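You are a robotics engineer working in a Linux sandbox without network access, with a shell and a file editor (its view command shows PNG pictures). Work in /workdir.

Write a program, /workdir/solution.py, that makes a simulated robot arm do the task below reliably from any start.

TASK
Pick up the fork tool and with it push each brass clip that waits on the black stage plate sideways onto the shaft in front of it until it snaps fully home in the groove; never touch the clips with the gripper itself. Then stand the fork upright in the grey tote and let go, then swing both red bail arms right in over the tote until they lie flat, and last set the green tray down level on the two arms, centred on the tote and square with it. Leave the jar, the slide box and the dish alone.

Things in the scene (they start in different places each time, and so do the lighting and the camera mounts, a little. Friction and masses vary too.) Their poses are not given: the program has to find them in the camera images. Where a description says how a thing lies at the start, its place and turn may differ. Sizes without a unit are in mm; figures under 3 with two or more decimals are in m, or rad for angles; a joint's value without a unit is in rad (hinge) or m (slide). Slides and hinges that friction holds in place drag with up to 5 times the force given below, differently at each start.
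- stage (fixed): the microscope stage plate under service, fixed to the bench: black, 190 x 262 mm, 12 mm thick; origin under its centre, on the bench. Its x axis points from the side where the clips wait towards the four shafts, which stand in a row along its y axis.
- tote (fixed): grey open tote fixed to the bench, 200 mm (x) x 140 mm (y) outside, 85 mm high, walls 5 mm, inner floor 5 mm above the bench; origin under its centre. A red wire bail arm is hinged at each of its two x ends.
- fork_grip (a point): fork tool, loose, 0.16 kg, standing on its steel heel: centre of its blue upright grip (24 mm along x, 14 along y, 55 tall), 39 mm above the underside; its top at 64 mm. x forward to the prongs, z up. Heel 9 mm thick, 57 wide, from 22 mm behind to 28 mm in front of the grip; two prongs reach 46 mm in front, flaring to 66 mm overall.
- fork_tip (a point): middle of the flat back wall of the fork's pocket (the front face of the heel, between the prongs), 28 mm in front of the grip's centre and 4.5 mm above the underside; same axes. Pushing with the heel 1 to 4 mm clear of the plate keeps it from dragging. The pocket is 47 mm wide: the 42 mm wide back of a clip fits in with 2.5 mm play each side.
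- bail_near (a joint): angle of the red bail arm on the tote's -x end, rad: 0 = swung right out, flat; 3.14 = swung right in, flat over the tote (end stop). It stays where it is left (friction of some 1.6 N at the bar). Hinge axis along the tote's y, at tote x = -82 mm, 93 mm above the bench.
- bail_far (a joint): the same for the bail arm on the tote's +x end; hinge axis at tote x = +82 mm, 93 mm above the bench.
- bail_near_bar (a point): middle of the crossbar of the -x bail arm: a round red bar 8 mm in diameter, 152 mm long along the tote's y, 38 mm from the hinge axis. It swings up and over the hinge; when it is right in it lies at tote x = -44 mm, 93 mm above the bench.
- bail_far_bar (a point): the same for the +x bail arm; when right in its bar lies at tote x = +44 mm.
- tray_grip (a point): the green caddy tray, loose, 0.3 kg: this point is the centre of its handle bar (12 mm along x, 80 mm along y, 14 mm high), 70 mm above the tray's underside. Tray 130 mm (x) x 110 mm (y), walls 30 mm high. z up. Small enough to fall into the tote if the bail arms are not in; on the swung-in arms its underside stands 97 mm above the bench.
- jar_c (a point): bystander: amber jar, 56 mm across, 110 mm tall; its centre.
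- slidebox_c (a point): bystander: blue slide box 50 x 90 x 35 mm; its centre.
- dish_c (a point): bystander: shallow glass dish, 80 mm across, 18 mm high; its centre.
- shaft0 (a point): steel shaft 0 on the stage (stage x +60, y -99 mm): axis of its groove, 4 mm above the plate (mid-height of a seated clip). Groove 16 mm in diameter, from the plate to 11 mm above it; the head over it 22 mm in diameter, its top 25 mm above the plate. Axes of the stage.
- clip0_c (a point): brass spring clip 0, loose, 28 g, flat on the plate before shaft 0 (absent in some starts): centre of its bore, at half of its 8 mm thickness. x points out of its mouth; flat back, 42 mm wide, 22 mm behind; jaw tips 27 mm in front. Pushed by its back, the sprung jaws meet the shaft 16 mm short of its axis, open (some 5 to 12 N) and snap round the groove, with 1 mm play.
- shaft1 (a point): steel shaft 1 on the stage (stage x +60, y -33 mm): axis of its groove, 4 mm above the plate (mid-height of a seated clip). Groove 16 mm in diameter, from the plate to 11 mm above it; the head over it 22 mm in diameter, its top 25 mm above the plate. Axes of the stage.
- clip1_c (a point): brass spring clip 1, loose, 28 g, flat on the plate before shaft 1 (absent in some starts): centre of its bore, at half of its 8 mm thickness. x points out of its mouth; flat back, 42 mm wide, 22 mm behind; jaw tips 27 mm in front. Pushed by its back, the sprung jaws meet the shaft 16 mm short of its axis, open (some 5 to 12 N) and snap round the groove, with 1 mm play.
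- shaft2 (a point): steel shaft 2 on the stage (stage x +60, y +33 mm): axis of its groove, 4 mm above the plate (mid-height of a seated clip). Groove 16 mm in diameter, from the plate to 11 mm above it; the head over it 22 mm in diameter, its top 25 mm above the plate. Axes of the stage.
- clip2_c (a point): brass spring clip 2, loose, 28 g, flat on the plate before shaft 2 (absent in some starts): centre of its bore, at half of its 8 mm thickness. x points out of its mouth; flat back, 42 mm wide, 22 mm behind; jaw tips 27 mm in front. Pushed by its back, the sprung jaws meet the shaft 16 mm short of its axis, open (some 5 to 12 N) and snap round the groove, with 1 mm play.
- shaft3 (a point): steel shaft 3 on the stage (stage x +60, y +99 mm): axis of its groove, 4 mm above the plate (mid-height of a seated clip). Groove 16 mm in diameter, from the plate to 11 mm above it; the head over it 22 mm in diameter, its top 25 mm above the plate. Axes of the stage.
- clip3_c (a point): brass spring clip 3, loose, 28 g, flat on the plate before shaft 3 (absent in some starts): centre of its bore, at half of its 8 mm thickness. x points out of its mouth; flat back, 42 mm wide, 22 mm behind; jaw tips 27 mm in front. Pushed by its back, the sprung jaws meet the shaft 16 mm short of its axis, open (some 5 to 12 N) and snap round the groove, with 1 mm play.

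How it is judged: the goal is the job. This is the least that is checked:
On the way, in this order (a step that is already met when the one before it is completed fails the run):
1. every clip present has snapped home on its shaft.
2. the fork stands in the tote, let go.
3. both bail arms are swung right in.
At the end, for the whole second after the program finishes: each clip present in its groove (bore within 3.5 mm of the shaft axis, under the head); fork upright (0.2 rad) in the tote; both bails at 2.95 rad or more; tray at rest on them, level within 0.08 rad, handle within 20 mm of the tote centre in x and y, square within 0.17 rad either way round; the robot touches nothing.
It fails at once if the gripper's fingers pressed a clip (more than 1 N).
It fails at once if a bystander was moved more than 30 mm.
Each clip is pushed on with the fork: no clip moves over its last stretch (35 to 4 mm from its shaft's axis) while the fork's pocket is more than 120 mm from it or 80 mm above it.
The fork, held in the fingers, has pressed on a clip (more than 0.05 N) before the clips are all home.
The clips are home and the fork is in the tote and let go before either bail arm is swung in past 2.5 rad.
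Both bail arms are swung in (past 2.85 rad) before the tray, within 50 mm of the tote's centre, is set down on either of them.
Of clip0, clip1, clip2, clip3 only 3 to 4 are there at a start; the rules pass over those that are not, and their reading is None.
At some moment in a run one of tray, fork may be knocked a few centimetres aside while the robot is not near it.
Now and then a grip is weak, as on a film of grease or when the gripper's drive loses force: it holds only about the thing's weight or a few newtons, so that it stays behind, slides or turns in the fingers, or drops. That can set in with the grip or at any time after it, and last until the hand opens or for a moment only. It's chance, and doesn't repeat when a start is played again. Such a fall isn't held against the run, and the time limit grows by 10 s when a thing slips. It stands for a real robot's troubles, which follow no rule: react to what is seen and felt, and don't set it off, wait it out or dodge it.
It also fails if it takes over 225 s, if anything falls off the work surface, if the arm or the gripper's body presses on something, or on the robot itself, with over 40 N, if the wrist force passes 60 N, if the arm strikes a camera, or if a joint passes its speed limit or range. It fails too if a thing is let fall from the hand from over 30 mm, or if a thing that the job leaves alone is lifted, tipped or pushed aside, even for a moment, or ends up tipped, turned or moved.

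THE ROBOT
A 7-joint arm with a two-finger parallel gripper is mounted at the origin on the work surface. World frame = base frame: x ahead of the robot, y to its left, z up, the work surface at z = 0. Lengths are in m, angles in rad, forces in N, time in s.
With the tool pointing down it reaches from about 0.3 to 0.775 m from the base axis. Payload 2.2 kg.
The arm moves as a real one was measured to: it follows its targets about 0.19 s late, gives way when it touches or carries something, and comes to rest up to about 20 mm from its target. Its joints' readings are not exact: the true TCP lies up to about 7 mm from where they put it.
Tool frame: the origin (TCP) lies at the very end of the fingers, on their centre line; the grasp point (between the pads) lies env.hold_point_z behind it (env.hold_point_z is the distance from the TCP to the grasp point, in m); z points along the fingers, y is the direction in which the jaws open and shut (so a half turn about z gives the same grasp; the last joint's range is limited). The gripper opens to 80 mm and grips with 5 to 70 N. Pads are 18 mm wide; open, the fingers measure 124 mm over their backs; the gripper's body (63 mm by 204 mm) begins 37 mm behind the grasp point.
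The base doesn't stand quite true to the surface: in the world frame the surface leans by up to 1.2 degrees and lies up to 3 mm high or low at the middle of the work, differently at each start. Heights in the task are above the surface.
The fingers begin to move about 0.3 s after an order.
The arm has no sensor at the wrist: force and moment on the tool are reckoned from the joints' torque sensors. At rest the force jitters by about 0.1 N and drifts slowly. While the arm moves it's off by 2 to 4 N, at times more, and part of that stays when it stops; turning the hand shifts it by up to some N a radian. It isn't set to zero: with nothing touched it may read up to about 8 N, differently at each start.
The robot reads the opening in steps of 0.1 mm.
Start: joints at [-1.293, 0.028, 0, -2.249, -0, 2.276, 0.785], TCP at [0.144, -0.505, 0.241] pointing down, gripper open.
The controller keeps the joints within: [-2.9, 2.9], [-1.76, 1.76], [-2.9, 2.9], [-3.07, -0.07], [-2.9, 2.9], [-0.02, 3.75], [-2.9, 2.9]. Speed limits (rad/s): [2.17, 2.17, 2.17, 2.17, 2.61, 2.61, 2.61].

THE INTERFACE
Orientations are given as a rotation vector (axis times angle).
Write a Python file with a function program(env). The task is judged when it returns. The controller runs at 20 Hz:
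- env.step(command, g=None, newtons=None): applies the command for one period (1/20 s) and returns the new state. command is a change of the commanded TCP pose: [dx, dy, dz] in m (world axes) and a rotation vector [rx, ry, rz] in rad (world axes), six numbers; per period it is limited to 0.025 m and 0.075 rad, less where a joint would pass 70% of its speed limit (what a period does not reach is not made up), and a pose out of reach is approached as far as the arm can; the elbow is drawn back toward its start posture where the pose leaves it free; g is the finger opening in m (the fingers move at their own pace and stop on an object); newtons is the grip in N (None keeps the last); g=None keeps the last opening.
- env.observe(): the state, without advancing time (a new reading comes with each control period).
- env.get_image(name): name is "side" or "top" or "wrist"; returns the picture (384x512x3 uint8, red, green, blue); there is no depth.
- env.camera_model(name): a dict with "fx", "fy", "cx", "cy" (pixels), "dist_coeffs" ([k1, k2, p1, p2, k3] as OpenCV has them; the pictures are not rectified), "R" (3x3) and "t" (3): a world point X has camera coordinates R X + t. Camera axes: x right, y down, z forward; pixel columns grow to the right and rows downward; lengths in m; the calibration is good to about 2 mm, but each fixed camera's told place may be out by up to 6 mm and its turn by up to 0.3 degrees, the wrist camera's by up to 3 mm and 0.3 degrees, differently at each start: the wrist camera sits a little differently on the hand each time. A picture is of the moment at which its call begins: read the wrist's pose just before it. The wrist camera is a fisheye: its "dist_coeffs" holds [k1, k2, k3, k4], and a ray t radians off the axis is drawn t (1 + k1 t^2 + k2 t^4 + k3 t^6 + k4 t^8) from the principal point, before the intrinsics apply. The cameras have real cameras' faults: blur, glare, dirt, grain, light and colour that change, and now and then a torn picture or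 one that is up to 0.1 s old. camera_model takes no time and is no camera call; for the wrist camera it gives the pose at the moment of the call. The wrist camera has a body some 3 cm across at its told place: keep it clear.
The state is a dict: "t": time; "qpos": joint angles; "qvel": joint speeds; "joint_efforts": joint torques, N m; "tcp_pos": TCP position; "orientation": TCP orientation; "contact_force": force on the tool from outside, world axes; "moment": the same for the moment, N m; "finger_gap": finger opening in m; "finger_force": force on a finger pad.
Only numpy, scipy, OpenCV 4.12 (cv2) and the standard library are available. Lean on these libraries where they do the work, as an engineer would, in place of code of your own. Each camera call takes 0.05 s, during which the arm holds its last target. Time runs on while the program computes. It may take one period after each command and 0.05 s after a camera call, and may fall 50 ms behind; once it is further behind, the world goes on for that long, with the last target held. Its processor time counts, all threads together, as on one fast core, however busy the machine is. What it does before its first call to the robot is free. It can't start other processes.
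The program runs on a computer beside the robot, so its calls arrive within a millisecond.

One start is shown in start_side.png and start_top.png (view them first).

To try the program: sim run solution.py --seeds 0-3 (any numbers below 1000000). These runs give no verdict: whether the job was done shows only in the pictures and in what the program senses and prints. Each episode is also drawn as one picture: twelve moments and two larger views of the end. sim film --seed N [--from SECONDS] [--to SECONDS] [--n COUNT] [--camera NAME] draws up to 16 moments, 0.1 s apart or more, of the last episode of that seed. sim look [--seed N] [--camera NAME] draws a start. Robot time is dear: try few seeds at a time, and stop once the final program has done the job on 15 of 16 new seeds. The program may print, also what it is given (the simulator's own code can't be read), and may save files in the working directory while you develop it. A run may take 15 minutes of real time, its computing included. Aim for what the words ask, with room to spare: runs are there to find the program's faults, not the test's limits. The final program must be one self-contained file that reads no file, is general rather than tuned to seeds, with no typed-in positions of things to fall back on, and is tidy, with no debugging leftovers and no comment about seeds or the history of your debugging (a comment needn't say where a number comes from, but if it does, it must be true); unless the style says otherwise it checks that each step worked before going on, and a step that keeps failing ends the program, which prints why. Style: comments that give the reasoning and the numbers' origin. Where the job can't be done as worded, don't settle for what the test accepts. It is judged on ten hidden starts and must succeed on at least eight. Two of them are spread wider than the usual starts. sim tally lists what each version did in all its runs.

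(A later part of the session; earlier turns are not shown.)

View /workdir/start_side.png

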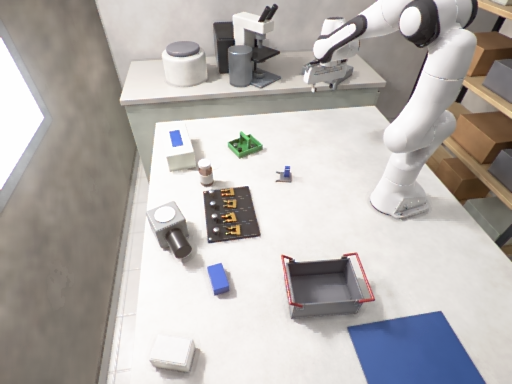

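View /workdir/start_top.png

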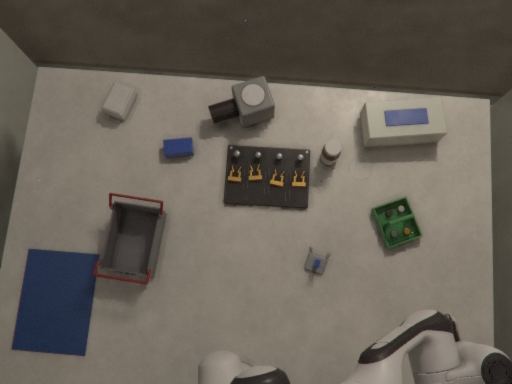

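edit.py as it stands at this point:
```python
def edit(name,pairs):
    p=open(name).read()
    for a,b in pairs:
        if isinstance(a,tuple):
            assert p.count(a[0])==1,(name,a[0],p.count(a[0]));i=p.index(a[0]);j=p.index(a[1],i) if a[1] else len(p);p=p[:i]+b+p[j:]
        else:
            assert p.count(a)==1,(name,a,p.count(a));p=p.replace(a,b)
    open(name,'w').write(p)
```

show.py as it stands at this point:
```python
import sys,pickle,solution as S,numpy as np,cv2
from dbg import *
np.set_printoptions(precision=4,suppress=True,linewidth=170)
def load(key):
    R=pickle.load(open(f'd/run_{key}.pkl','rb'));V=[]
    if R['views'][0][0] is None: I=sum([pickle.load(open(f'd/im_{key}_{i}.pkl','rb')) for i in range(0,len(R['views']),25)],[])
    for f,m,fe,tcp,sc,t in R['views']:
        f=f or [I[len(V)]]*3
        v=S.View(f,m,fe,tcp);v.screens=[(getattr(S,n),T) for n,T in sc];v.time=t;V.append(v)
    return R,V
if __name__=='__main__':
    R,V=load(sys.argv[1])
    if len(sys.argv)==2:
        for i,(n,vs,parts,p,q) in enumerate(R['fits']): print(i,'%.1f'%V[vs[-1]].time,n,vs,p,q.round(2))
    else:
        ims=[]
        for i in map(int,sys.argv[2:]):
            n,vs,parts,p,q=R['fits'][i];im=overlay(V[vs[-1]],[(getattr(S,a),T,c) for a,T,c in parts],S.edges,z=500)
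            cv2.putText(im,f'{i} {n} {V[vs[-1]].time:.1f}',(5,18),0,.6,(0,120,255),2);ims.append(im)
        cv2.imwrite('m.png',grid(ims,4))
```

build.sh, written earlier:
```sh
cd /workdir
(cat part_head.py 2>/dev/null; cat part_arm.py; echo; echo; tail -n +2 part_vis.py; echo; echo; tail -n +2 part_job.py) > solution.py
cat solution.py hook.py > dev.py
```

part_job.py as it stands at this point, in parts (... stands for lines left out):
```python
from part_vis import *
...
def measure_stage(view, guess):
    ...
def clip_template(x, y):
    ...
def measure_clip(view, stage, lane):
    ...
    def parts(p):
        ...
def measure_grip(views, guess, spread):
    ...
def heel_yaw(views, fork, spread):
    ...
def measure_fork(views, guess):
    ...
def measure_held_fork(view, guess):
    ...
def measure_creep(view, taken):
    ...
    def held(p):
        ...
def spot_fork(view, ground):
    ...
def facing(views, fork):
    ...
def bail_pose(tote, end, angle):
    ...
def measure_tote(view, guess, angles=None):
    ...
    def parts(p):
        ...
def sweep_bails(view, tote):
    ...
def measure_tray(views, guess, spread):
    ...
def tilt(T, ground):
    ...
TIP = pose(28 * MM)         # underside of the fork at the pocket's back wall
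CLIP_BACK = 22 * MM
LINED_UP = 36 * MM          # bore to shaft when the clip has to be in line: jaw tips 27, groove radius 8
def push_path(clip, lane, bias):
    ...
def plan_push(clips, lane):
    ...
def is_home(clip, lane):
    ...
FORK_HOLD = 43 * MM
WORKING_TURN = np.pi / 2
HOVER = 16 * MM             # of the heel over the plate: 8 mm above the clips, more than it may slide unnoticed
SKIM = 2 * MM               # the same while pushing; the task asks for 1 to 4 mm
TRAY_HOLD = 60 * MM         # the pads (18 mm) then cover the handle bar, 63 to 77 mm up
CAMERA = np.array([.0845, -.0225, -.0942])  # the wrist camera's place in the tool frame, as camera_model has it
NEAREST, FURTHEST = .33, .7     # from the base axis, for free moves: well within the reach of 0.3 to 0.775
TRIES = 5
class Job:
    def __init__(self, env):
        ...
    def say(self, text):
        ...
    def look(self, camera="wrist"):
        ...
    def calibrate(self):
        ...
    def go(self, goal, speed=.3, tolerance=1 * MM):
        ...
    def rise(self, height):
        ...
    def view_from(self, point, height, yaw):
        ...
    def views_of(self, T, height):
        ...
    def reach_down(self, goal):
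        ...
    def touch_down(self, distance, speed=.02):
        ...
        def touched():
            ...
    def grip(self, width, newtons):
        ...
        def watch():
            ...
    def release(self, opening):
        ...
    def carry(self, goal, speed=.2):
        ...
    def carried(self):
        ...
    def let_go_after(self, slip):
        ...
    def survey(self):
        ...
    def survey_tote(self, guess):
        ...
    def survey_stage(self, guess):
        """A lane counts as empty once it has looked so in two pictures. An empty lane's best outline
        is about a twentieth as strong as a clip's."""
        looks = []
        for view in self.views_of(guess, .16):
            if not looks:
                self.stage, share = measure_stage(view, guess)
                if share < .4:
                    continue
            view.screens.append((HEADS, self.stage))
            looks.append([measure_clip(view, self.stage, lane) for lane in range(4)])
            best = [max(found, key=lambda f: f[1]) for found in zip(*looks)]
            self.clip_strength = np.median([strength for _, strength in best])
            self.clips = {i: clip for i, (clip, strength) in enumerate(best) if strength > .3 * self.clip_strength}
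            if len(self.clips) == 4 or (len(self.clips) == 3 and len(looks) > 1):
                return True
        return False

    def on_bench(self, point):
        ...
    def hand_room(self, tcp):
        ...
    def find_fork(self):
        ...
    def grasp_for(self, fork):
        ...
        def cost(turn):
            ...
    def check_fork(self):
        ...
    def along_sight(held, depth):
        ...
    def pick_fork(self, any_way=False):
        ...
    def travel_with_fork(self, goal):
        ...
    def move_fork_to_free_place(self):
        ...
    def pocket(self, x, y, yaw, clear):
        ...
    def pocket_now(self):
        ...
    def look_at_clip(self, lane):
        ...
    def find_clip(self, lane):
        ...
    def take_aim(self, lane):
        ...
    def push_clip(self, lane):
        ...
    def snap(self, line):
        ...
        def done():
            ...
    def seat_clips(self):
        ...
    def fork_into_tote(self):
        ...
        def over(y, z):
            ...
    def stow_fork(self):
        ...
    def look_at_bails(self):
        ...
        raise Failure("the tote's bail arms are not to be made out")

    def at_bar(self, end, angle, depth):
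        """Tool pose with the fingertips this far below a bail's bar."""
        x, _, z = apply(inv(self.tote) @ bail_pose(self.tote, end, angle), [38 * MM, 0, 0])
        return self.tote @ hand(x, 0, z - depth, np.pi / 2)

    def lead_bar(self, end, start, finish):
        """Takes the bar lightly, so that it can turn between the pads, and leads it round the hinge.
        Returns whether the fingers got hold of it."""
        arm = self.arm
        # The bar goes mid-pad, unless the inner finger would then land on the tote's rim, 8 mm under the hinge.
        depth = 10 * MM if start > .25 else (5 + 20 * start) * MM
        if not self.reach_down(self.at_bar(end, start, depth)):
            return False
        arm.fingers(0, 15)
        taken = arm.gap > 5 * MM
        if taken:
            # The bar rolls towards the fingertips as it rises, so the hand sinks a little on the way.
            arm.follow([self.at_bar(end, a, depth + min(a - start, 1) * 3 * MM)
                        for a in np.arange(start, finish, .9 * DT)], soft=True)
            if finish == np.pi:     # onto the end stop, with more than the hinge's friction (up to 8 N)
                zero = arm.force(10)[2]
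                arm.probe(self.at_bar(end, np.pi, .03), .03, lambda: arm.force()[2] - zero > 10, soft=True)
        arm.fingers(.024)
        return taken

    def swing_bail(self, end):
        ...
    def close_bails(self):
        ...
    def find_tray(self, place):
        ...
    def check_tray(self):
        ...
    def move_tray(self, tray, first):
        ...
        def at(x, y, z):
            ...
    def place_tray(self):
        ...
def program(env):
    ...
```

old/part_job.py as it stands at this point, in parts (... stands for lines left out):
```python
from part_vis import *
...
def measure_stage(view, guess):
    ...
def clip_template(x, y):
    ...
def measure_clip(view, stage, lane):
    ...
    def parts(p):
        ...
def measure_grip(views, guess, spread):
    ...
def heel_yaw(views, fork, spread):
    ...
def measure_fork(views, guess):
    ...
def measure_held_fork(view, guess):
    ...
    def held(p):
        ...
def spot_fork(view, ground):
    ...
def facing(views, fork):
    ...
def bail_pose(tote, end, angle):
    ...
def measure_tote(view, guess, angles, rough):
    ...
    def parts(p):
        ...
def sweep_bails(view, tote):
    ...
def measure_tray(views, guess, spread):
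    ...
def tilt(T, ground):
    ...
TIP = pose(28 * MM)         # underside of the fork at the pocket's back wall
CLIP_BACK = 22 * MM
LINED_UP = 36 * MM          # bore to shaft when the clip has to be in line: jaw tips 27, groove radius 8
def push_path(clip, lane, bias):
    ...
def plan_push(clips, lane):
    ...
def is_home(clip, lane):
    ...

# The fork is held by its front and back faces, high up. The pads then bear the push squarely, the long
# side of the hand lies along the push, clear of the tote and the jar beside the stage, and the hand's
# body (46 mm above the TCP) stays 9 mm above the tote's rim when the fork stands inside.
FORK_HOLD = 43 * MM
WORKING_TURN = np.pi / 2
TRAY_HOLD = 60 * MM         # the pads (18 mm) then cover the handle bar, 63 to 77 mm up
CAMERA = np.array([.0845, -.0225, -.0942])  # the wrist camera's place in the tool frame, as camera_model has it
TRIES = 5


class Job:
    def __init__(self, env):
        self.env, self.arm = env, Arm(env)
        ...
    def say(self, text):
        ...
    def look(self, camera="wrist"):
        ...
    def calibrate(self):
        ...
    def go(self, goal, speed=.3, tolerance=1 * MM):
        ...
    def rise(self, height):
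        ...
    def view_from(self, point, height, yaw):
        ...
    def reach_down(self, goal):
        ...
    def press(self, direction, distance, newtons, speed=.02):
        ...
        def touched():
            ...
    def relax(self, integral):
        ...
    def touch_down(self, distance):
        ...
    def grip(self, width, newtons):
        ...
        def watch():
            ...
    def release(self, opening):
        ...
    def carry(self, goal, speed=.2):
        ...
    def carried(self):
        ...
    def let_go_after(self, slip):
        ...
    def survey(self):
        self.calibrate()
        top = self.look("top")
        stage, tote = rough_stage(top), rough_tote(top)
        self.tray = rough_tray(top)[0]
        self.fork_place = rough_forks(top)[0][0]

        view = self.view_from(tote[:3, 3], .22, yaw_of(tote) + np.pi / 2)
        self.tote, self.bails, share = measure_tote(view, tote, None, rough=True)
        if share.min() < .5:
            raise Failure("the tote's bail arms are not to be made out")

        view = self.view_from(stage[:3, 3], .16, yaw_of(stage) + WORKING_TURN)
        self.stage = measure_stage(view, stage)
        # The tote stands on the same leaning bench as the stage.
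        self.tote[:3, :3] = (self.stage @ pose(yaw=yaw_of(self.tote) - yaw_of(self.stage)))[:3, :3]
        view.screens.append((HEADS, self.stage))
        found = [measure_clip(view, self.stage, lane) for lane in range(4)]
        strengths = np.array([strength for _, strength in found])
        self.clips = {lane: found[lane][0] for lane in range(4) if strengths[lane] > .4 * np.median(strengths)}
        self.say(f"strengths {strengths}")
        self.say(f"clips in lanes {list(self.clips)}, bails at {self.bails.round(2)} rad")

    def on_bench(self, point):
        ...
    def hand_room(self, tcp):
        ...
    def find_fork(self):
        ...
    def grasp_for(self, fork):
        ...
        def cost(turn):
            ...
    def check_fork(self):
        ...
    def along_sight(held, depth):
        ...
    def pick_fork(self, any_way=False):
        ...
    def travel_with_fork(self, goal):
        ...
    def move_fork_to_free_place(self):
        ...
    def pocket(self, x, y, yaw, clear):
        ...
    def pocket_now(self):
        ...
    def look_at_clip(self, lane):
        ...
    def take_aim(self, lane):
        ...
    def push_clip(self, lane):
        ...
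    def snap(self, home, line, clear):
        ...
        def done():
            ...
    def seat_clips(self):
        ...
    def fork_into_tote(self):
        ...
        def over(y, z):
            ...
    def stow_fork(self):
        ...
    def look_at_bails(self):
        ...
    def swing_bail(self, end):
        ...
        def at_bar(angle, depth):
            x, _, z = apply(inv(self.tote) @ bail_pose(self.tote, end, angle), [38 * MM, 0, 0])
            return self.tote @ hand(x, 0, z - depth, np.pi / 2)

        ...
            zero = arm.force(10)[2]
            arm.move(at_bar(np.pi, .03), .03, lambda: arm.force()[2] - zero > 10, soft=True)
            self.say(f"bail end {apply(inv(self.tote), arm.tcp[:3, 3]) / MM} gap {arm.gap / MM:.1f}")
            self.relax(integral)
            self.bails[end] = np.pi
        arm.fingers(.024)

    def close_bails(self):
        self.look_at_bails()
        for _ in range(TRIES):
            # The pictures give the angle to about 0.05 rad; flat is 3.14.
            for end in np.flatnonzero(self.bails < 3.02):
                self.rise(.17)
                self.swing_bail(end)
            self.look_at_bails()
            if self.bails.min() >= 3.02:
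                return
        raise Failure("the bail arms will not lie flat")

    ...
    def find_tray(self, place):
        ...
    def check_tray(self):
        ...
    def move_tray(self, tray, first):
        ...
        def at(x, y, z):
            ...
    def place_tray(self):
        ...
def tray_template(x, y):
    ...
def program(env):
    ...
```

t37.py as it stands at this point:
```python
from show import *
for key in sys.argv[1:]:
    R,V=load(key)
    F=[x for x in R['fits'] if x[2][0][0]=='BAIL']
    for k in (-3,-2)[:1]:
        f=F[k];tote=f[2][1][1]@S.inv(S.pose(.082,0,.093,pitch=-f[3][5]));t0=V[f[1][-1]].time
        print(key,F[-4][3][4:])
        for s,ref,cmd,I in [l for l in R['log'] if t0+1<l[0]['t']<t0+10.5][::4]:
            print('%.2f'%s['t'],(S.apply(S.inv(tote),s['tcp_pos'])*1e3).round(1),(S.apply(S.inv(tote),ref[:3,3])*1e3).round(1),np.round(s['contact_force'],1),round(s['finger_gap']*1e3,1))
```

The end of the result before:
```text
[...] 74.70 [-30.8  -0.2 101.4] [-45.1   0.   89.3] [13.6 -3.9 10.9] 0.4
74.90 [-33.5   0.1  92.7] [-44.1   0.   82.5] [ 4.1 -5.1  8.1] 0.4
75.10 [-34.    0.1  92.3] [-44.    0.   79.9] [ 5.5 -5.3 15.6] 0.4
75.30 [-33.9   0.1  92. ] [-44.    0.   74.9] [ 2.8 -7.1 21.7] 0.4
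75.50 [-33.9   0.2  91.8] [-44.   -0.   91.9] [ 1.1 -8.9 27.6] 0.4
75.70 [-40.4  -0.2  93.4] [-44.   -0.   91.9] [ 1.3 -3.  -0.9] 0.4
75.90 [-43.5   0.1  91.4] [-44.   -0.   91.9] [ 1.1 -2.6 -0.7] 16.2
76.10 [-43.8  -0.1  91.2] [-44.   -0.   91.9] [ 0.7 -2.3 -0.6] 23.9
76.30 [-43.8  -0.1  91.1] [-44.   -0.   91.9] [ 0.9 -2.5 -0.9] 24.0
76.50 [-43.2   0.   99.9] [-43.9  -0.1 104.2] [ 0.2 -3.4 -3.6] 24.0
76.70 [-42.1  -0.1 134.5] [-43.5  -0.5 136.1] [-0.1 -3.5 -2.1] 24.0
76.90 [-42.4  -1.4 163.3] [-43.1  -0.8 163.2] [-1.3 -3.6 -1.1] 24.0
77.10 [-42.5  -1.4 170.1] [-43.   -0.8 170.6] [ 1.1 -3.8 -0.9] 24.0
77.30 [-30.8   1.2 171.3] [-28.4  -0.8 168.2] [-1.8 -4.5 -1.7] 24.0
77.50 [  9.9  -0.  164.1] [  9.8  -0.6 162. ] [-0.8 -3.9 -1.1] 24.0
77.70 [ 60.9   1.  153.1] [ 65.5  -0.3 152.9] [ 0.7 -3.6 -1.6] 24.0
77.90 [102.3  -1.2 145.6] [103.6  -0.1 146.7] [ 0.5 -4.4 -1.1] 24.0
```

```bash
cd /workdir && python3 - <<'E'
from edit import edit
edit('part_job.py',[
('''                if share < .4:
                    continue
            view.screens''','''                if share < .4:
                    continue
                # One picture gives the plate's lean only to about 0.02 rad; the tote, which stands on
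                # the same bench some 0.3 m to the side, gives it better.
                _, y, z = apply(inv(self.stage), self.tote[:3, 3])
                self.stage = self.stage @ pose(roll=y * z / (y * y + .05 ** 2))
            view.screens'''),
('''        # The tote stands on the same leaning bench as the stage.
''','''        # The tote leans with the bench, as the stage does.
'''),
(('    def lead_bar','    def close_bails'),'''    def lead_bar(self, end, finish):
        """Takes the bar lightly, so that it can turn between the pads, and leads it round the hinge, up
        to an angle or until it stops. Returns whether the fingers kept hold of it."""
        arm, hinge, speed = self.arm, bail_pose(self.tote, end, 0), .9      # rad/s
        start = angle = wanted = np.clip(self.bails[end], 0, np.pi)
        # The bar goes mid-pad, unless the inner finger would then land on the tote's rim, 8 mm under the hinge.
        depth = 10 * MM if start > FLAT else (5 + 20 * start) * MM
        if not self.reach_down(self.at_bar(end, start, depth)):
            return False
        arm.fingers(0, 20)
        on_arc = arm.ref
        # The arm gives about 1 mm a newton, so a stiff hinge (up to 8 N) holds the hand far back. Its lag is
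        # laid out along the tangent, where it does not tear at the bar; 0.45 rad of it push with some 18 N.
        while arm.gap > 4 * MM and angle < finish and wanted - angle < .7:
            wanted += speed * DT
            sunk = depth + min(angle - start, 1) * 3 * MM       # the bar rolls towards the fingertips as it rises
            x, _, z = apply(inv(hinge), arm.tcp[:3, 3])
            angle = np.pi / 2 - np.arctan2(x, z + sunk)
            tangent = np.r_[bail_pose(self.tote, end, angle)[:3, 2] * BAIL_LENGTH, 0, 0, 0]
            on_arc = self.at_bar(end, angle, sunk)
            arm.ref = shifted(on_arc, tangent * min(wanted - angle, .45))
            arm.step(True, speed * tangent, speed * tangent)
        arm.ref, self.bails[end], kept = on_arc, angle, arm.gap > 4 * MM
        arm.fingers(.024)
        return kept

    def swing_bail(self, end):
        self.rise(.17)
        self.arm.fingers(.024, wait=False)
        self.go(self.at_bar(end, self.bails[end], -.04), tolerance=2 * MM)
        self.tote, self.bails, _ = measure_tote(self.look(), self.tote, self.bails)
        # Only the fingertips reach a bar that lies flat: it is raised a little and taken again, deeper.
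        if self.bails[end] > FLAT or self.lead_bar(end, 2 * FLAT):
            self.lead_bar(end, np.pi + .2)      # past the end stop, which is felt

'''),
('''bail_pose(self.tote, end, angle), [38 * MM, 0, 0])''','''bail_pose(self.tote, end, angle), [BAIL_LENGTH, 0, 0])'''),
('''CAMERA = np.array''','''BAIL_LENGTH = 38 * MM
FLAT = .25                  # rad; under this a bar is too near the tote's rim to be taken mid-pad
CAMERA = np.array'''),
])
E
sh build.sh; cp dev.py dev_bail.py; cat >> dev_bail.py <<'E'
Job.seat_clips=Job.stow_fork=Job.place_tray=lambda s:None
E
sim run dev_bail.py --seeds 230,2,217 | grep -v "measure_c"; python3 t37.py 71269 53796 | awk 'NR%1==0' | cut -c1-100
```

```text
seed 230: ran (44.98 s, 0.97 s of it while the program computed)
  peaks (forces smoothed over 0.04 s; joint_speed as a share of its limit): {'wrist_N': 37.38, 'joint_speed': 0.43}
  printed:
    key 71269
       9.2 s  clips in lanes [0, 2, 3], bail arms at [0.09 0.35] rad
      36.1 s  bail arms at [2.8  3.08] rad
      43.5 s  bail arms at [3.2  3.13] rad
      43.5 s  done
seed 2: ran (37.48 s, 0.78 s of it while the program computed)
  peaks (forces smoothed over 0.04 s; joint_speed as a share of its limit): {'wrist_N': 35.77, 'joint_speed': 0.35}
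  printed:
    key 53796
       9.5 s  clips in lanes [0, 1, 2, 3], bail arms at [0.13 0.63] rad
      36.0 s  bail arms at [3.2  3.11] rad
      36.0 s  done
seed 217: ran (35.62 s, 0.77 s of it while the program computed)
  peaks (forces smoothed over 0.04 s; joint_speed as a share of its limit): {'wrist_N': 34.01, 'joint_speed': 0.48}
  printed:
    key 370183
       8.9 s  clips in lanes [0, 1, 3], bail arms at [0.5  0.67] rad
      34.1 s  bail arms at [3.19 3.11] rad
      34.1 s  done
seed 2 drawn, picture: /workdir/pics/film_124_2.png
seed 217 drawn, picture: /workdir/pics/film_124_217.png
seed 230 drawn, picture: /workdir/pics/film_124_230.png
3 run
71269 [2.428  3.0701]
37.08 [-41.8  -7.5 150. ] [-40.8  -6.2 150.1] [ 0.8 -2.9 -1.2] 24.0
37.27 [-46.9  -0.2 145.8] [-46.2   0.  145.8] [ 1.7 -5.3 -0.8] 24.0
37.62 [-46.4   0.1 146. ] [-46.2   0.  145.2] [ 1.6 -5.  -1.1] 24.0
37.83 [-46.9   0.4 137.4] [-46.2   0.5 136.5] [-0.1 -3.1 -1.5] 24.0
38.02 [-47.8   1.1 121.1] [-46.3   1.3 121.6] [ 1.1 -3.1 -0.3] 24.0
38.23 [-47.9   1.8 107.4] [-46.4   2.  106.7] [ 0.4 -3.5 -1.5] 24.0
38.42 [-47.8   2.3  96.9] [-46.4   2.5  98.1] [ 0.  -2.9 -0.9] 24.0
38.62 [-47.3   2.6  96.8] [-46.4   2.5  97.4] [ 0.7 -2.4 -1.2] 24.0
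38.83 [-47.2   2.5  96.9] [-46.4   2.5  97.4] [ 0.3 -1.9 -1.9] 24.0
39.02 [-47.1   2.4  96.8] [-46.4   2.5  97.4] [ 0.3 -1.9 -1.9] 24.0
39.23 [-47.1   2.4  96.8] [-46.4   2.5  97.4] [-0.1 -2.2 -2. ] 24.0
39.42 [-47.1   2.3  96.8] [-46.4   2.5  97.4] [ 0.  -2.4 -1.9] 13.2
39.62 [-46.9   2.3  96.9] [-46.4   2.5  97.4] [ 1.2 -1.7 -3.6] 7.5
39.83 [-46.5   2.3  95.7] [-44.5   2.5  90.8] [-3.5 -4.8  6.2] 7.5
40.02 [-45.4   2.3  90.6] [-43.7   2.5  83.8] [-3.6 -4.5  8.7] 7.5
40.23 [-44.8   2.4  82.6] [-44.8   2.5  76.3] [-4.9 -7.8 21.3] 7.5
40.42 [-44.8   2.4  82.4] [-45.5   2.5  69.2] [-4.8 -9.9 20.8] 7.5
40.62 [-44.9   2.4  82.2] [-45.9   2.5  65.1] [ -9.1 -13.4  32.9] 7.5
40.83 [-44.8   2.4  82.1] [-46.    2.5  65.1] [ -9.3 -13.6  33.2] 7.5
41.02 [-44.8   2.4  83. ] [-44.7   2.5  82.1] [ 3.  -2.8 -1.7] 7.5
41.23 [-44.1   2.8  82.7] [-44.7   2.5  82.1] [ 2.4 -3.9 -1.1] 13.6
41.42 [-44.8   2.3  81.8] [-44.7   2.5  82.1] [ 1.2 -3.6 -0.7] 23.8
41.62 [-44.9   2.3  81.7] [-44.7   2.5  82.1] [ 1.3 -3.5 -0.8] 24.0
41.83 [-43.7   3.   89.6] [-44.6   2.6  93.5] [ 0.2 -3.  -3.2] 24.0
42.02 [-41.8   3.4 122.4] [-44.3   2.7 123.2] [ 0.4 -3.6 -2.5] 24.0
42.23 [-42.9   2.  152.2] [-43.9   2.9 152.8] [ 1.2 -3.9 -1.6] 24.0
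42.42 [-43.    2.2 164.3] [-43.8   3.  164.2] [ 0.5 -3.8 -1.3] 24.0
42.62 [-39.6  -1.9 166.4] [-37.4  -4.9 167.9] [-1.3 -2.4 -3.1] 24.0
42.83 [-12.3 -33.2 182.3] [-13.9 -33.7 181.5] [ 0.4 -2.6 -2. ] 24.0
43.02 [ 11.1 -66.  197.7] [ 13.8 -67.6 197.6] [ 0.1 -4.3 -1. ] 24.0
43.23 [ 24.5 -81.2 205.2] [ 24.4 -80.7 203.8] [ 0.2 -2.3 -0.6] 24.0
43.42 [ 24.6 -82.  204.1] [ 24.4 -80.7 203.8] [ 0.  -2.3 -0.7] 24.0
53796 [0.1079 0.6824]
17.30 [-120.8   -0.7   88.7] [-119.7   -0.    90.2] [-2.9  1.6 -2.6] 24.0
17.50 [-120.9    0.8   89.7] [-119.7   -0.    90.2] [-2.7  1.5 -3.1] 24.0
17.70 [-119.9    0.1   89.7] [-119.7   -0.    90.2] [-2.6  1.5 -2.9] 24.0
17.90 [-120.7    0.6   89.7] [-119.7   -0.    90.2] [-3.2  1.8 -2.5] 24.0
18.10 [-119.9    0.1   89.7] [-119.7   -0.    90.2] [-2.9  1.6 -2. ] 21.8
18.30 [-120.4    0.5   89.6] [-119.7   -0.    90.2] [-2.6  2.6 -1.1] 7.5
18.50 [-120.4    0.4   89.7] [-119.4   -0.    93.6] [-2.8  3.5 -3.4] 7.5
18.70 [-120.     0.5   91.3] [-118.4    0.   100.4] [ -1.4   5.1 -12.6] 7.5
18.90 [-118.3    0.4   96.7] [-115.7    0.   106.5] [ -2.    6.8 -14.9] 7.5
19.10 [-115.4    0.4  102.6] [-111.2   -0.   111.5] [ -6.7   5.2 -13.6] 7.5
19.30 [-113.     0.4  106.4] [-114.8   -0.   103.6] [-8.2  3.8 -9.7] 7.5
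19.50 [-114.7    0.3  104.3] [-114.8   -0.   103.6] [-1.7  1.   4.6] 7.5
19.70 [-114.3   -0.4  103.3] [-114.8   -0.   103.6] [-3.6  1.7 -2.3] 22.0
19.90 [-114.8    0.5  103.1] [-114.8   -0.   103.6] [-2.5  2.5 -2.6] 24.0
20.10 [-114.3   -0.4  102.9] [-114.8   -0.   103. ] [-2.7  2.2 -2.8] 24.0
20.30 [-115.3   -0.2  101.9] [-114.8   -0.   102.1] [-3.1  2.1 -2.8] 24.0
20.50 [-114.7   -0.7  101.9] [-114.8   -0.   102.1] [-2.6  2.1 -2.8] 24.0
20.70 [-115.3   -0.2  101.9] [-114.8   -0.   102.1] [-2.7  2.  -2.8] 21.8
20.90 [-114.7   -0.4  101.9] [-114.8   -0.   102.1] [-0.7 -0.4 -2.6] 7.5
21.10 [-114.5   -0.4  102. ] [-113.1   -0.   105.1] [-4.1  1.6 -3.1] 7.5
21.30 [-113.5   -0.4  103.4] [-109.4   -0.   110.8] [ -5.9   4.5 -13.7] 7.5
21.50 [-112.1   -0.5  105.3] [-105.1    0.   116. ] [ -8.7   3.3 -12.1] 7.5
21.70 [-106.9   -0.5  111.1] [-98.7  -0.  119. ] [ -9.2   2.7 -10.6] 7.5
21.90 [-103.2   -0.6  114.1] [-92.   -0.  121.1] [-12.9   0.2  -7.2] 7.5
22.10 [-97.5  -0.6 117.7] [-85.   -0.  122.2] [-13.9   0.1  -4.5] 7.5
22.30 [-90.8  -0.7 120.5] [-77.6  -0.  121.3] [-16.1  -1.2   1.9] 7.5
22.50 [-82.5  -0.8 122.2] [-70.4   0.  119.1] [-16.4  -3.    4.8] 7.5
22.70 [-73.   -0.9 121.8] [-63.7  -0.  115.6] [-13.7  -2.6   9. ] 7.5
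22.90 [-64.4  -1.  119.2] [-57.8   0.  111.3] [-11.6  -1.2   8.7] 7.5
23.10 [-57.2  -1.  113. ] [-52.7  -0.  106.2] [-10.2  -2.1   9.7] 7.5
23.30 [-52.2  -1.  106.7] [-48.7   0.  100.4] [-9.4 -1.9  9.5] 7.5
23.50 [-48.8  -1.  100.3] [-45.6   0.   94. ] [-9.4 -3.2  9.7] 7.5
23.70 [-46.4  -1.1  93.4] [-43.8   0.   87.3] [-8.4 -2.2  9.5] 7.5
23.90 [-45.2  -1.   86.5] [-43.1   0.   80.3] [-7.7 -2.5 11. ] 7.5
24.10 [-44.9  -1.   81.7] [-43.7  -0.   73.3] [-11.3  -5.2  17.2] 7.5
24.30 [-45.   -1.   81.5] [-43.4   0.   66.5] [-12.4  -6.5  24.5] 7.5
24.50 [-45.   -1.   81.3] [-43.4   0.   64.3] [-14.9  -9.4  31.3] 7.5
24.70 [-45.   -1.   81.3] [-44.   -0.   81.4] [-14.6  -9.3  31.4] 7.5
24.90 [-45.  -1.  82.] [-44.   -0.   81.4] [-4.2 -1.2  3.2] 7.5
25.10 [-44.4  -0.3  81.3] [-44.   -0.   81.4] [-2.5  2.3 -0.5] 18.4
25.30 [-44.4  -0.2  80.8] [-44.   -0.   81.4] [-2.5  2.  -1.3] 23.9
25.50 [-44.4  -0.2  80.9] [-44.    0.   82.5] [-2.9  1.9 -1.7] 24.0
25.70 [-43.6   1.3  94.7] [-44.2   0.2  98.1] [-3.2  1.2 -4. ] 24.0
25.90 [-43.8   2.5 129.2] [-44.4   0.7 130.5] [-1.8  1.3 -2.3] 24.0
26.10 [-45.3   1.9 154.8] [-44.6   1.  155. ] [-2.4  0.8 -2.4] 24.0
26.30 [-45.5   2.  161.5] [-44.7   1.1 161.7] [-3.6  0.8 -3.4] 24.0
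26.50 [-33.2   3.2 163.5] [-30.6   1.  161.4] [-5.4  1.6 -2.3] 24.0
26.70 [  5.9   1.  162. ] [  6.1   0.8 160.5] [-4.6  0.9 -1.8] 24.0
```

```bash
cd /workdir && sed -i 's/for k in (-3,-2)\[:1\]/for k in (3,)/; s/t0+1<l/t0+1.6<l/' t37.py && python3 show.py 71269 | grep -E "tote|genexpr"; python3 t37.py 71269 | cut -c1-100
```

```text
1 5.2 <genexpr> [3] [ 0.0009 -0.0083 -0.0016  0.0095  0.0939  0.3491] [1. 1.]
2 5.2 <genexpr> [3] [ 0.0013 -0.0084 -0.0032  0.0093  0.177   0.4313] [1. 1.]
13 12.5 measure_tote [6] [0.0004 0.0005 0.     0.0008 0.1226 0.2826] [1. 1.]
14 15.3 measure_tote [7] [-0.0005  0.0038  0.0024  0.0025  2.3939  0.2738] [1. 1.]
15 26.3 measure_tote [8] [ 0.0016 -0.0038 -0.0056  0.0009  2.428   3.0701] [0.49 0.98]
16 36.1 measure_tote [9] [-0.0011  0.      0.0012 -0.0036  2.7987  3.0793] [0.94 0.98]
17 37.4 measure_tote [10] [-0.0006  0.0026  0.003   0.0025  3.2133  3.1076] [1.   0.94]
18 43.5 measure_tote [11] [ 0.0008 -0.0028 -0.001  -0.0028  3.1961  3.1312] [0.98 0.98]
71269 [2.428  3.0701]
16.96 [-120.2    0.9   90.5] [-119.5    0.    90.8] [ 0.1 -3.1 -1.3] 24.0
17.16 [-119.1   -0.5   90.4] [-119.5    0.    90.8] [ 0.5 -3.1 -2.1] 24.0
17.36 [-120.1    0.7   90.4] [-119.5    0.    90.8] [ 0.1 -3.1 -2. ] 24.0
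17.56 [-119.    -0.5   90.4] [-119.5    0.    90.8] [-0.1 -4.1 -2.2] 24.0
17.76 [-119.9    0.5   90.4] [-119.5    0.    90.8] [-0.2 -3.1 -1.8] 24.0
17.96 [-119.1   -0.4   90.4] [-119.5    0.    90.8] [-0.2 -3.2 -1.7] 24.0
18.16 [-119.6    0.2   90.4] [-119.5    0.    90.8] [-0.6 -3.3 -2.3] 24.0
18.36 [-119.2   -0.4   90.4] [-119.5    0.    90.8] [-10.8  -0.1   2.2] 8.4
18.56 [-119.7   -0.3   90.3] [-119.3    0.    92.5] [-3.1 -4.3 -1.2] 7.5
18.76 [-119.4   -0.3   91.3] [-118.2    0.    99.3] [  0.3  -1.3 -11.2] 7.5
18.96 [-118.1   -0.4   96.2] [-115.7    0.   105.5] [  0.9  -1.3 -14.1] 7.5
19.16 [-115.2   -0.4  102.7] [-111.1    0.   110.5] [ -2.8  -3.7 -12.3] 7.5
19.36 [-114.1   -0.4  104.7] [-115.     0.   102.6] [-2.  -5.3 -1. ] 7.5
19.56 [-115.3   -0.4  102.9] [-115.     0.   102.6] [ 0.2 -4.1 -0.9] 9.7
19.76 [-113.7    0.4  103. ] [-115.     0.   102.6] [ 0.6 -3.9 -0.8] 23.3
19.96 [-114.9    0.   102.3] [-115.     0.   102.6] [ 0.6 -3.5 -0.6] 24.0
20.16 [-114.5   -0.4  102.2] [-115.     0.   102.1] [ 0.8 -4.2 -0.7] 24.0
20.36 [-114.9   -0.1  102.2] [-115.     0.   101.8] [ 0.5 -4.2 -0.8] 24.0
20.56 [-114.7   -0.4  102.1] [-115.     0.   101.8] [ 0.6 -4.  -0.7] 24.0
20.76 [-114.9   -0.   102.1] [-115.     0.   101.8] [ 0.6 -4.1 -0.3] 21.8
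20.96 [-115.2   -0.3  101.9] [-115.     0.   101.8] [-4.5 -3.3  3.6] 7.5
21.16 [-115.2   -0.2  102. ] [-113.3    0.   104.7] [-3.1 -6.7  1.9] 7.5
21.36 [-114.2   -0.2  103.6] [-109.7    0.   110.4] [ -2.1  -2.5 -11.2] 7.5
21.56 [-112.9   -0.3  105.7] [-105.4    0.   115.7] [ -4.6  -4.2 -10.7] 7.5
21.76 [-107.7   -0.4  112.1] [-99.    0.  118.7] [-4.7 -4.5 -8.8] 7.5
21.96 [-104.1   -0.4  115.3] [-92.4   0.  120.9] [-9.7 -5.7 -4.5] 7.5
22.16 [-98.8  -0.5 119.1] [-85.4   0.  122.2] [-11.2  -6.9  -0.3] 7.5
22.36 [-90.3  -0.6 123.1] [-77.9   0.  120.9] [-12.7  -5.8   3.7] 7.5
22.56 [-80.7  -0.7 124.8] [-70.8   0.  118.4] [-11.   -8.2   9. ] 7.5
22.76 [-70.2  -0.8 124. ] [-64.2   0.  115.1] [-7.7 -7.1 11.1] 7.3
22.96 [-60.   -0.8 120. ] [-58.4   0.  110.9] [-4.6 -8.2 10.5] 6.5
23.16 [-52.4  -0.9 113.6] [-53.5   0.  105.9] [-1.1 -7.7  8.6] 5.3
23.36 [-47.5  -0.8 106.4] [-54.1   0.  105.8] [ 1.6 -6.4  7.8] 2.9
23.56 [-50.5  -0.  104.9] [-54.1   0.  105.8] [ 1.5 -2.8 -0.9] 0.4
23.76 [-54.3   0.8 105.8] [-54.1   0.  105.8] [ 1.3 -3.1 -1.3] 11.3
23.96 [-53.4   0.5 106.1] [-54.1   0.  105.8] [ 0.9 -2.7 -0.9] 23.7
24.16 [-53.4   0.5 106.1] [-54.1   0.  105.8] [ 0.9 -2.7 -1.3] 24.0
24.36 [-53.4   0.5 109.7] [-54.    0.  113.7] [ 0.5 -3.  -2.6] 24.0
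24.56 [-53.1   0.7 139.6] [-53.7   0.2 142.4] [ 0.8 -4.  -1.8] 24.0
24.76 [-52.6   0.9 167.6] [-53.4   0.3 165.9] [ 1.1 -3.7 -1.8] 24.0
24.96 [-53.5   0.1 168.5] [-52.    0.3 169.6] [-0.3 -4.1 -2.8] 24.0
25.16 [-31.7   3.1 170.6] [-31.9   0.3 166.5] [-1.1 -2.3 -0.7] 24.0
25.36 [  9.7   0.2 160.9] [ 11.1   0.2 159.9] [-1.2 -4.1 -1.7] 24.0
25.56 [ 63.4   1.5 152.2] [ 67.    0.1 151.2] [ 1.3 -3.3 -2.3] 24.0
25.76 [103.   -1.6 143.5] [104.3   0.  145.5] [ 1.  -4.9 -1.4] 24.0
```

```bash
cd /workdir && python3 - <<'E'
from edit import edit
edit('part_job.py',[
(('        on_arc = arm.ref\n','        arm.ref, self.bails[end], kept'),'''        on_arc, zero, drags = arm.ref, arm.force(4), []
        while arm.gap > 4 * MM and angle < finish and wanted - angle < .7:
            x, _, z = apply(inv(hinge), arm.tcp[:3, 3])
            angle, wanted = np.pi / 2 - np.arctan2(x, z + depth), wanted + speed * DT
            tangent = bail_pose(self.tote, end, angle)[:3, 2]
            drags.append((zero - arm.force(1)) @ tangent)
            if angle > 2.9 and drags[-1] > np.percentile(drags, 75) + 6:    # the end stop
                break
            # The arm gives about 1 mm a newton, so a stiff hinge (up to 8 N) holds the hand well back.
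            # That lag is laid out along the tangent, where it does not tear at the bar. The bar rolls on
            # the pad that pushes it, towards the fingertip, so the hand also bears down with that push.
            lag = tangent * BAIL_LENGTH * min(wanted - angle, .45)
            on_arc = self.at_bar(end, angle, depth)
            arm.ref = shifted(on_arc, lag - [0, 0, .7 * norm(lag[:2])])
            rate = np.r_[tangent * BAIL_LENGTH * speed, 0, 0, 0]
            arm.step(True, rate, rate)
'''),
('depth = 10 * MM if start > FLAT','depth = 11 * MM if start > FLAT'),
('''        if self.bails[end] > FLAT or self.lead_bar(end, 2 * FLAT):
            self.lead_bar(end, np.pi + .2)      # past the end stop, which is felt
''','''        raised = self.bails[end] > FLAT or self.lead_bar(end, 2 * FLAT)
        return raised and self.lead_bar(end, np.pi + .2)    # past the end stop, which is felt
'''),
('''                self.swing_bail(end)
''','''                if not self.swing_bail(end):
                    self.say("the fingers lost a bail arm's bar")
                    break
'''),
])
E
sh build.sh; cp dev.py dev_bail.py; cat >> dev_bail.py <<'E'
Job.seat_clips=Job.stow_fork=Job.place_tray=lambda s:None
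E
sim run dev_bail.py --seeds 230,5 | grep -v "measure_c"; python3 t37.py 71269 3578| cut -c1-100 | awk 'NR%45>16'
```

```text
seed 230: ran (46.71 s, 1.26 s of it while the program computed)
  peaks (forces smoothed over 0.04 s; joint_speed as a share of its limit): {'wrist_N': 25.76, 'joint_speed': 0.44}
  printed:
    key 71269
       9.3 s  clips in lanes [0, 2, 3], bail arms at [0.1  0.35] rad
      35.0 s  bail arms at [0.92 3.09] rad
      45.2 s  bail arms at [3.19 3.13] rad
      45.2 s  done
seed 5: ran (36.43 s, 0.97 s of it while the program computed)
  peaks (forces smoothed over 0.04 s; joint_speed as a share of its limit): {'wrist_N': 22.12, 'joint_speed': 0.44}
  printed:
    key 3578
       9.6 s  clips in lanes [0, 1, 3], bail arms at [0.11 0.46] rad
      35.0 s  bail arms at [3.2 3.1] rad
      35.0 s  done
seed 5 drawn, picture: /workdir/pics/film_126_5.png
seed 230 drawn, picture: /workdir/pics/film_126_230.png
2 run
20.25 [-113.8    0.8  103.2] [-115.3   -0.   103.2] [ 0.  -4.7 -2.1] 23.8
20.45 [-115.2   -0.5  102.5] [-115.3   -0.   103.2] [ 0.5 -3.8 -1.2] 24.0
20.65 [-114.5   -0.   101.5] [-115.3    0.   100.9] [-0.1 -3.4 -0.6] 24.0
20.85 [-115.3   -0.5   99.6] [-115.3   -0.   100.3] [ 0.5 -3.6 -0.3] 24.0
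21.05 [-115.2   -0.5   99.8] [-115.3   -0.   100.3] [ 0.4 -3.9 -0.2] 24.0
21.25 [-115.3   -0.4   99.8] [-115.3   -0.   100.3] [ 0.5 -3.5 -0.7] 21.8
21.45 [-114.7   -0.3   99.9] [-115.3   -0.   100.3] [ 4.6 -6.  -2.4] 7.5
21.65 [-114.6   -0.3  100. ] [-113.7   -0.   102.2] [ 0.7 -4.6 -2.6] 7.5
21.85 [-113.9   -0.4  101. ] [-110.2   -0.   106. ] [  0.4  -2.1 -11.7] 7.5
22.05 [-113.1   -0.5  101.9] [-106.4   -0.   109.4] [-4.1 -2.7 -9.8] 7.5
22.25 [-110.9   -0.5  105. ] [-102.4   -0.   111.4] [-6.  -4.  -7.9] 7.5
22.45 [-108.5   -0.6  107.8] [-98.1  -0.  112.4] [-10.9  -4.3  -4.9] 7.5
22.65 [-106.6   -0.6  109.7] [-95.2  -0.  112.8] [-12.4  -5.   -2.4] 7.5
22.85 [-105.2   -0.6  110.9] [-106.9   -0.   110.7] [-13.8  -6.4   1.5] 7.5
23.05 [-105.9   -0.4  110.7] [-106.9   -0.   110.7] [ 3.3 -1.6 -3.9] 7.5
23.25 [-107.     0.6  111.1] [-106.9   -0.   110.7] [ 0.7 -3.1 -2.5] 22.0
23.45 [-107.1    0.2  109.9] [-106.9   -0.   110.7] [ 0.5 -2.2 -1.2] 24.0
23.65 [-105.9    1.2  112.6] [-106.8    0.   115.7] [ 0.2 -3.2 -3.2] 24.0
23.85 [-106.3    0.1  140.6] [-106.5    0.2  145.5] [ 0.2 -2.8 -2.9] 24.0
24.05 [-104.7    0.8  171.7] [-106.2    0.3  168.7] [ 0.3 -2.9 -1.1] 24.0
24.25 [-104.7   -0.1  168.8] [-101.9    0.3  169.9] [-1.3 -3.7 -1.9] 24.0
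24.45 [-75.9   3.  170.2] [-76.6   0.3 166.8] [-0.9 -3.8 -1.1] 24.0
24.65 [-31.8   0.6 161.8] [-28.9   0.2 161. ] [-1.  -3.6 -2.5] 24.0
24.85 [ 25.7   1.8 155.6] [ 27.3   0.1 154.2] [ 0.4 -2.9 -2. ] 24.0
25.05 [ 76.5  -0.6 146.6] [ 79.3   0.1 147.8] [ 0.  -3.7 -2. ] 24.0
25.25 [109.5  -0.1 142.3] [110.2   0.  144.1] [ 0.2 -3.7 -1.5] 24.0
25.45 [119.   -0.6 141.8] [118.6   0.  143.1] [-0.3 -2.8 -1.2] 24.0
25.80 [120.3   0.3 144.5] [118.7  -0.  142.4] [ 0.5 -4.1 -1.4] 24.0
19.36 [-114.3    0.4  106.8] [-115.3    0.   105.8] [ 1.5 -7.7 -0.1] 22.0
19.56 [-115.2    0.   105.7] [-115.3    0.   105.8] [ 2.9 -8.4  0.5] 24.0
19.76 [-114.2    0.4  105.8] [-115.3    0.   104.2] [ 3.1 -7.9  1.8] 24.0
19.96 [-115.8   -0.3   99.7] [-115.3    0.   100.3] [ 1.8 -8.3  0.3] 24.0
20.16 [-114.8   -0.1  100.1] [-115.3    0.   100.3] [ 1.6 -7.6  0.2] 24.0
20.36 [-115.1    0.3  100.2] [-115.3    0.   100.3] [ 1.2 -7.9 -0.1] 24.0
20.56 [-114.8   -0.1  100.2] [-115.3    0.   100.3] [ 1.9 -8.   0.2] 24.0
20.76 [-115.1    0.3  100.2] [-115.3    0.   100.3] [ 7.7 -8.8 -3.5] 8.2
20.96 [-114.7    0.3  100.2] [-114.5   -0.   101.3] [ 2.  -7.8  0.6] 7.5
21.16 [-113.8    0.3  101.6] [-110.9   -0.   105. ] [ 1.2 -6.5 -9.1] 7.5
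21.36 [-112.9    0.3  102.8] [-106.9   -0.1  108.3] [-2.  -7.6 -7.5] 7.5
21.56 [-110.8    0.2  105.6] [-102.    -0.1  111. ] [-6.3 -9.2 -4.2] 7.5
21.76 [-107.3    0.1  109.5] [-96.4  -0.1 112.4] [-9.3 -9.8 -1.2] 7.5
21.96 [-103.6    0.   112.8] [-90.9  -0.1 113. ] [-12.3 -12.5   4.9] 7.5
22.16 [-98.7   0.  116.2] [-85.2  -0.1 113. ] [-14.6 -13.9  10.6] 7.5
22.36 [-88.7  -0.1 120.6] [-74.6  -0.1 111.4] [-10.9 -13.1  12.7] 7.5
22.56 [-71.5  -0.3 120.7] [-66.2  -0.1 111.2] [ -5.5 -12.5  12.3] 7.5
22.76 [-61.4  -0.2 115.1] [-60.6  -0.  111.7] [ -2.2 -11.4   8.9] 7.5
22.96 [-59.4  -0.3 113.5] [-54.9  -0.  105.7] [ -4.1 -11.1   8.8] 7.5
23.16 [-52.8  -0.3 106.4] [-50.5  -0.  101.3] [ -2.9 -11.5   7.8] 7.5
23.36 [-49.1  -0.3 100.4] [-47.3  -0.   96.8] [ -2.5 -11.2   8.5] 7.5
23.56 [-47.4  -0.2  96.5] [-44.6  -0.   89.8] [ -2.8 -10.9   8.2] 7.5
23.76 [-44.9  -0.2  88. ] [-43.7  -0.   84.1] [ -1.8 -12.3   8.4] 7.5
23.96 [-44.3  -0.1  83. ] [-43.8  -0.   77.8] [ -1.  -12.5   8.2] 7.5
24.16 [-44.1  -0.1  79.7] [-44.    0.   80.8] [ -6.  -15.1  17.7] 7.5
24.36 [-44.2  -0.1  80.1] [-44.    0.   80.8] [ 1.7 -9.5 -2. ] 7.5
24.56 [-43.7   0.3  80.6] [-44.    0.   80.8] [ 0.6 -8.9 -0.6] 18.4
24.76 [-43.6   0.3  80.6] [-44.    0.   80.8] [ 0.6 -9.  -0.9] 23.9
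```

```bash
cd /workdir && python3 - <<'E'
from edit import edit
edit('part_job.py',[
('wanted - angle < .7:','wanted - angle < 1:'),
('''            tangent = bail_pose(self.tote, end, angle)[:3, 2]
''','''            outward, _, tangent = bail_pose(self.tote, end, angle)[:3, :3].T
'''),
(('            # the pad that pushes it','            rate = np.r_'),'''            # the pad that pushes it, towards the fingertip, so over the top the hand also bears down on it.
            lag = BAIL_LENGTH * min(wanted - angle, .45)
            on_arc = self.at_bar(end, angle, depth)
            arm.ref = shifted(on_arc, lag * (tangent - .6 * np.sin(angle) ** 2 * outward))
'''),
])
E
sh build.sh; cp dev.py dev_bail.py; cat >> dev_bail.py <<'E'
Job.seat_clips=Job.stow_fork=Job.place_tray=lambda s:None
E
sim run dev_bail.py --seeds 230,2 | grep -v "measure_c"; python3 t37.py 71269| cut -c1-100 | awk 'NR>20'
```

```text
seed 230: ran (41.92 s, 0.82 s of it while the program computed)
  peaks (forces smoothed over 0.04 s; joint_speed as a share of its limit): {'wrist_N': 29.07, 'joint_speed': 0.41}
  printed:
    key 71269
       9.0 s  clips in lanes [0, 2, 3], bail arms at [0.09 0.35] rad
      40.4 s  bail arms at [3.2  3.14] rad
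      40.4 s  done
seed 2: ran (37.25 s, 0.65 s of it while the program computed)
  peaks (forces smoothed over 0.04 s; joint_speed as a share of its limit): {'wrist_N': 30.04, 'joint_speed': 0.35}
  printed:
    key 53796
       9.5 s  clips in lanes [0, 1, 2, 3], bail arms at [0.13 0.63] rad
      35.8 s  bail arms at [3.2  3.11] rad
      35.8 s  done
seed 2 drawn, picture: /workdir/pics/film_128_2.png
seed 230 drawn, picture: /workdir/pics/film_128_230.png
2 run
20.58 [-114.9   -0.6  100.6] [-114.8    0.   101.2] [ 0.6 -4.2 -1. ] 24.0
20.78 [-115.    -0.5  100.6] [-114.8    0.   101.2] [ 0.5 -4.2 -0.5] 13.2
20.98 [-114.3   -0.5  100.7] [-114.8    0.   101.2] [ 1.7 -4.2 -0.9] 7.5
21.18 [-113.9   -0.5  101.4] [-110.4    0.   106.6] [  0.1  -1.9 -12.1] 7.5
21.38 [-112.7   -0.6  102.9] [-105.5    0.   111.4] [ -4.5  -3.4 -10. ] 7.5
21.58 [-109.2   -0.6  107.3] [-99.4   0.  115.1] [-6.2 -5.8 -9.4] 7.5
21.78 [-104.    -0.7  112.3] [-92.2   0.  116.1] [-8.9 -6.7 -3.4] 7.5
21.98 [-99.5  -0.8 115.5] [-85.1   0.  116.6] [-12.8  -8.2   0.7] 7.5
22.18 [-90.9  -0.8 119.6] [-78.9   0.  115.4] [-12.7  -8.9   8.8] 7.5
22.38 [-81.9  -0.9 121.5] [-73.4  -0.  114.3] [-11.9  -8.7  11.4] 7.5
22.58 [-73.3  -0.9 119.8] [-67.9   0.  113. ] [-8.4 -7.7 10.1] 7.5
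22.78 [-66.4  -1.  116.6] [-62.3  -0.  110.9] [-6.9 -7.5  9.1] 7.5
22.98 [-61.2  -1.1 113.2] [-57.2   0.  107.2] [-6.7 -8.3  8.8] 7.5
23.18 [-55.9  -1.1 108.4] [-52.5   0.  103.1] [-5.5 -8.   8.4] 7.5
23.38 [-51.8  -1.2 103.1] [-48.5   0.   98. ] [-4.5 -7.5  8.5] 7.5
23.58 [-48.5  -1.2  97.3] [-45.5  -0.   92.1] [-4.3 -7.1  8.4] 7.5
23.78 [-46.1  -1.2  90.9] [-43.8   0.   85.6] [-3.3 -7.4  9.2] 7.5
23.98 [-44.8  -1.2  84.4] [-43.5   0.   78.7] [-2.7 -7.8  8.7] 7.5
24.18 [-44.4  -1.1  77.9] [-44.6  -0.   71.8] [-2.2 -7.3  8.6] 7.5
24.38 [-44.4  -1.1  77.3] [-45.9   0.   65.1] [ -6.7 -11.3  19.7] 7.5
24.58 [-44.3  -1.1  77.5] [-44.3  -0.   77.3] [-3.2 -8.4 10.3] 7.5
24.78 [-43.9  -0.8  77.8] [-44.3  -0.   77.3] [-0.5 -2.9 -1.1] 9.7
24.98 [-44.1  -0.5  76.9] [-44.3  -0.   77.3] [-0.1 -3.5 -2. ] 23.3
25.18 [-44.   -0.5  77. ] [-44.3  -0.   77.3] [ 0.4 -3.3 -1.4] 24.0
25.38 [-43.3   0.1  80.6] [-44.2   0.   84.2] [ 0.2 -3.4 -3.5] 24.0
25.58 [-41.9   0.8 108.4] [-43.9   0.2 109.6] [ 1.1 -3.7 -3.2] 24.0
```

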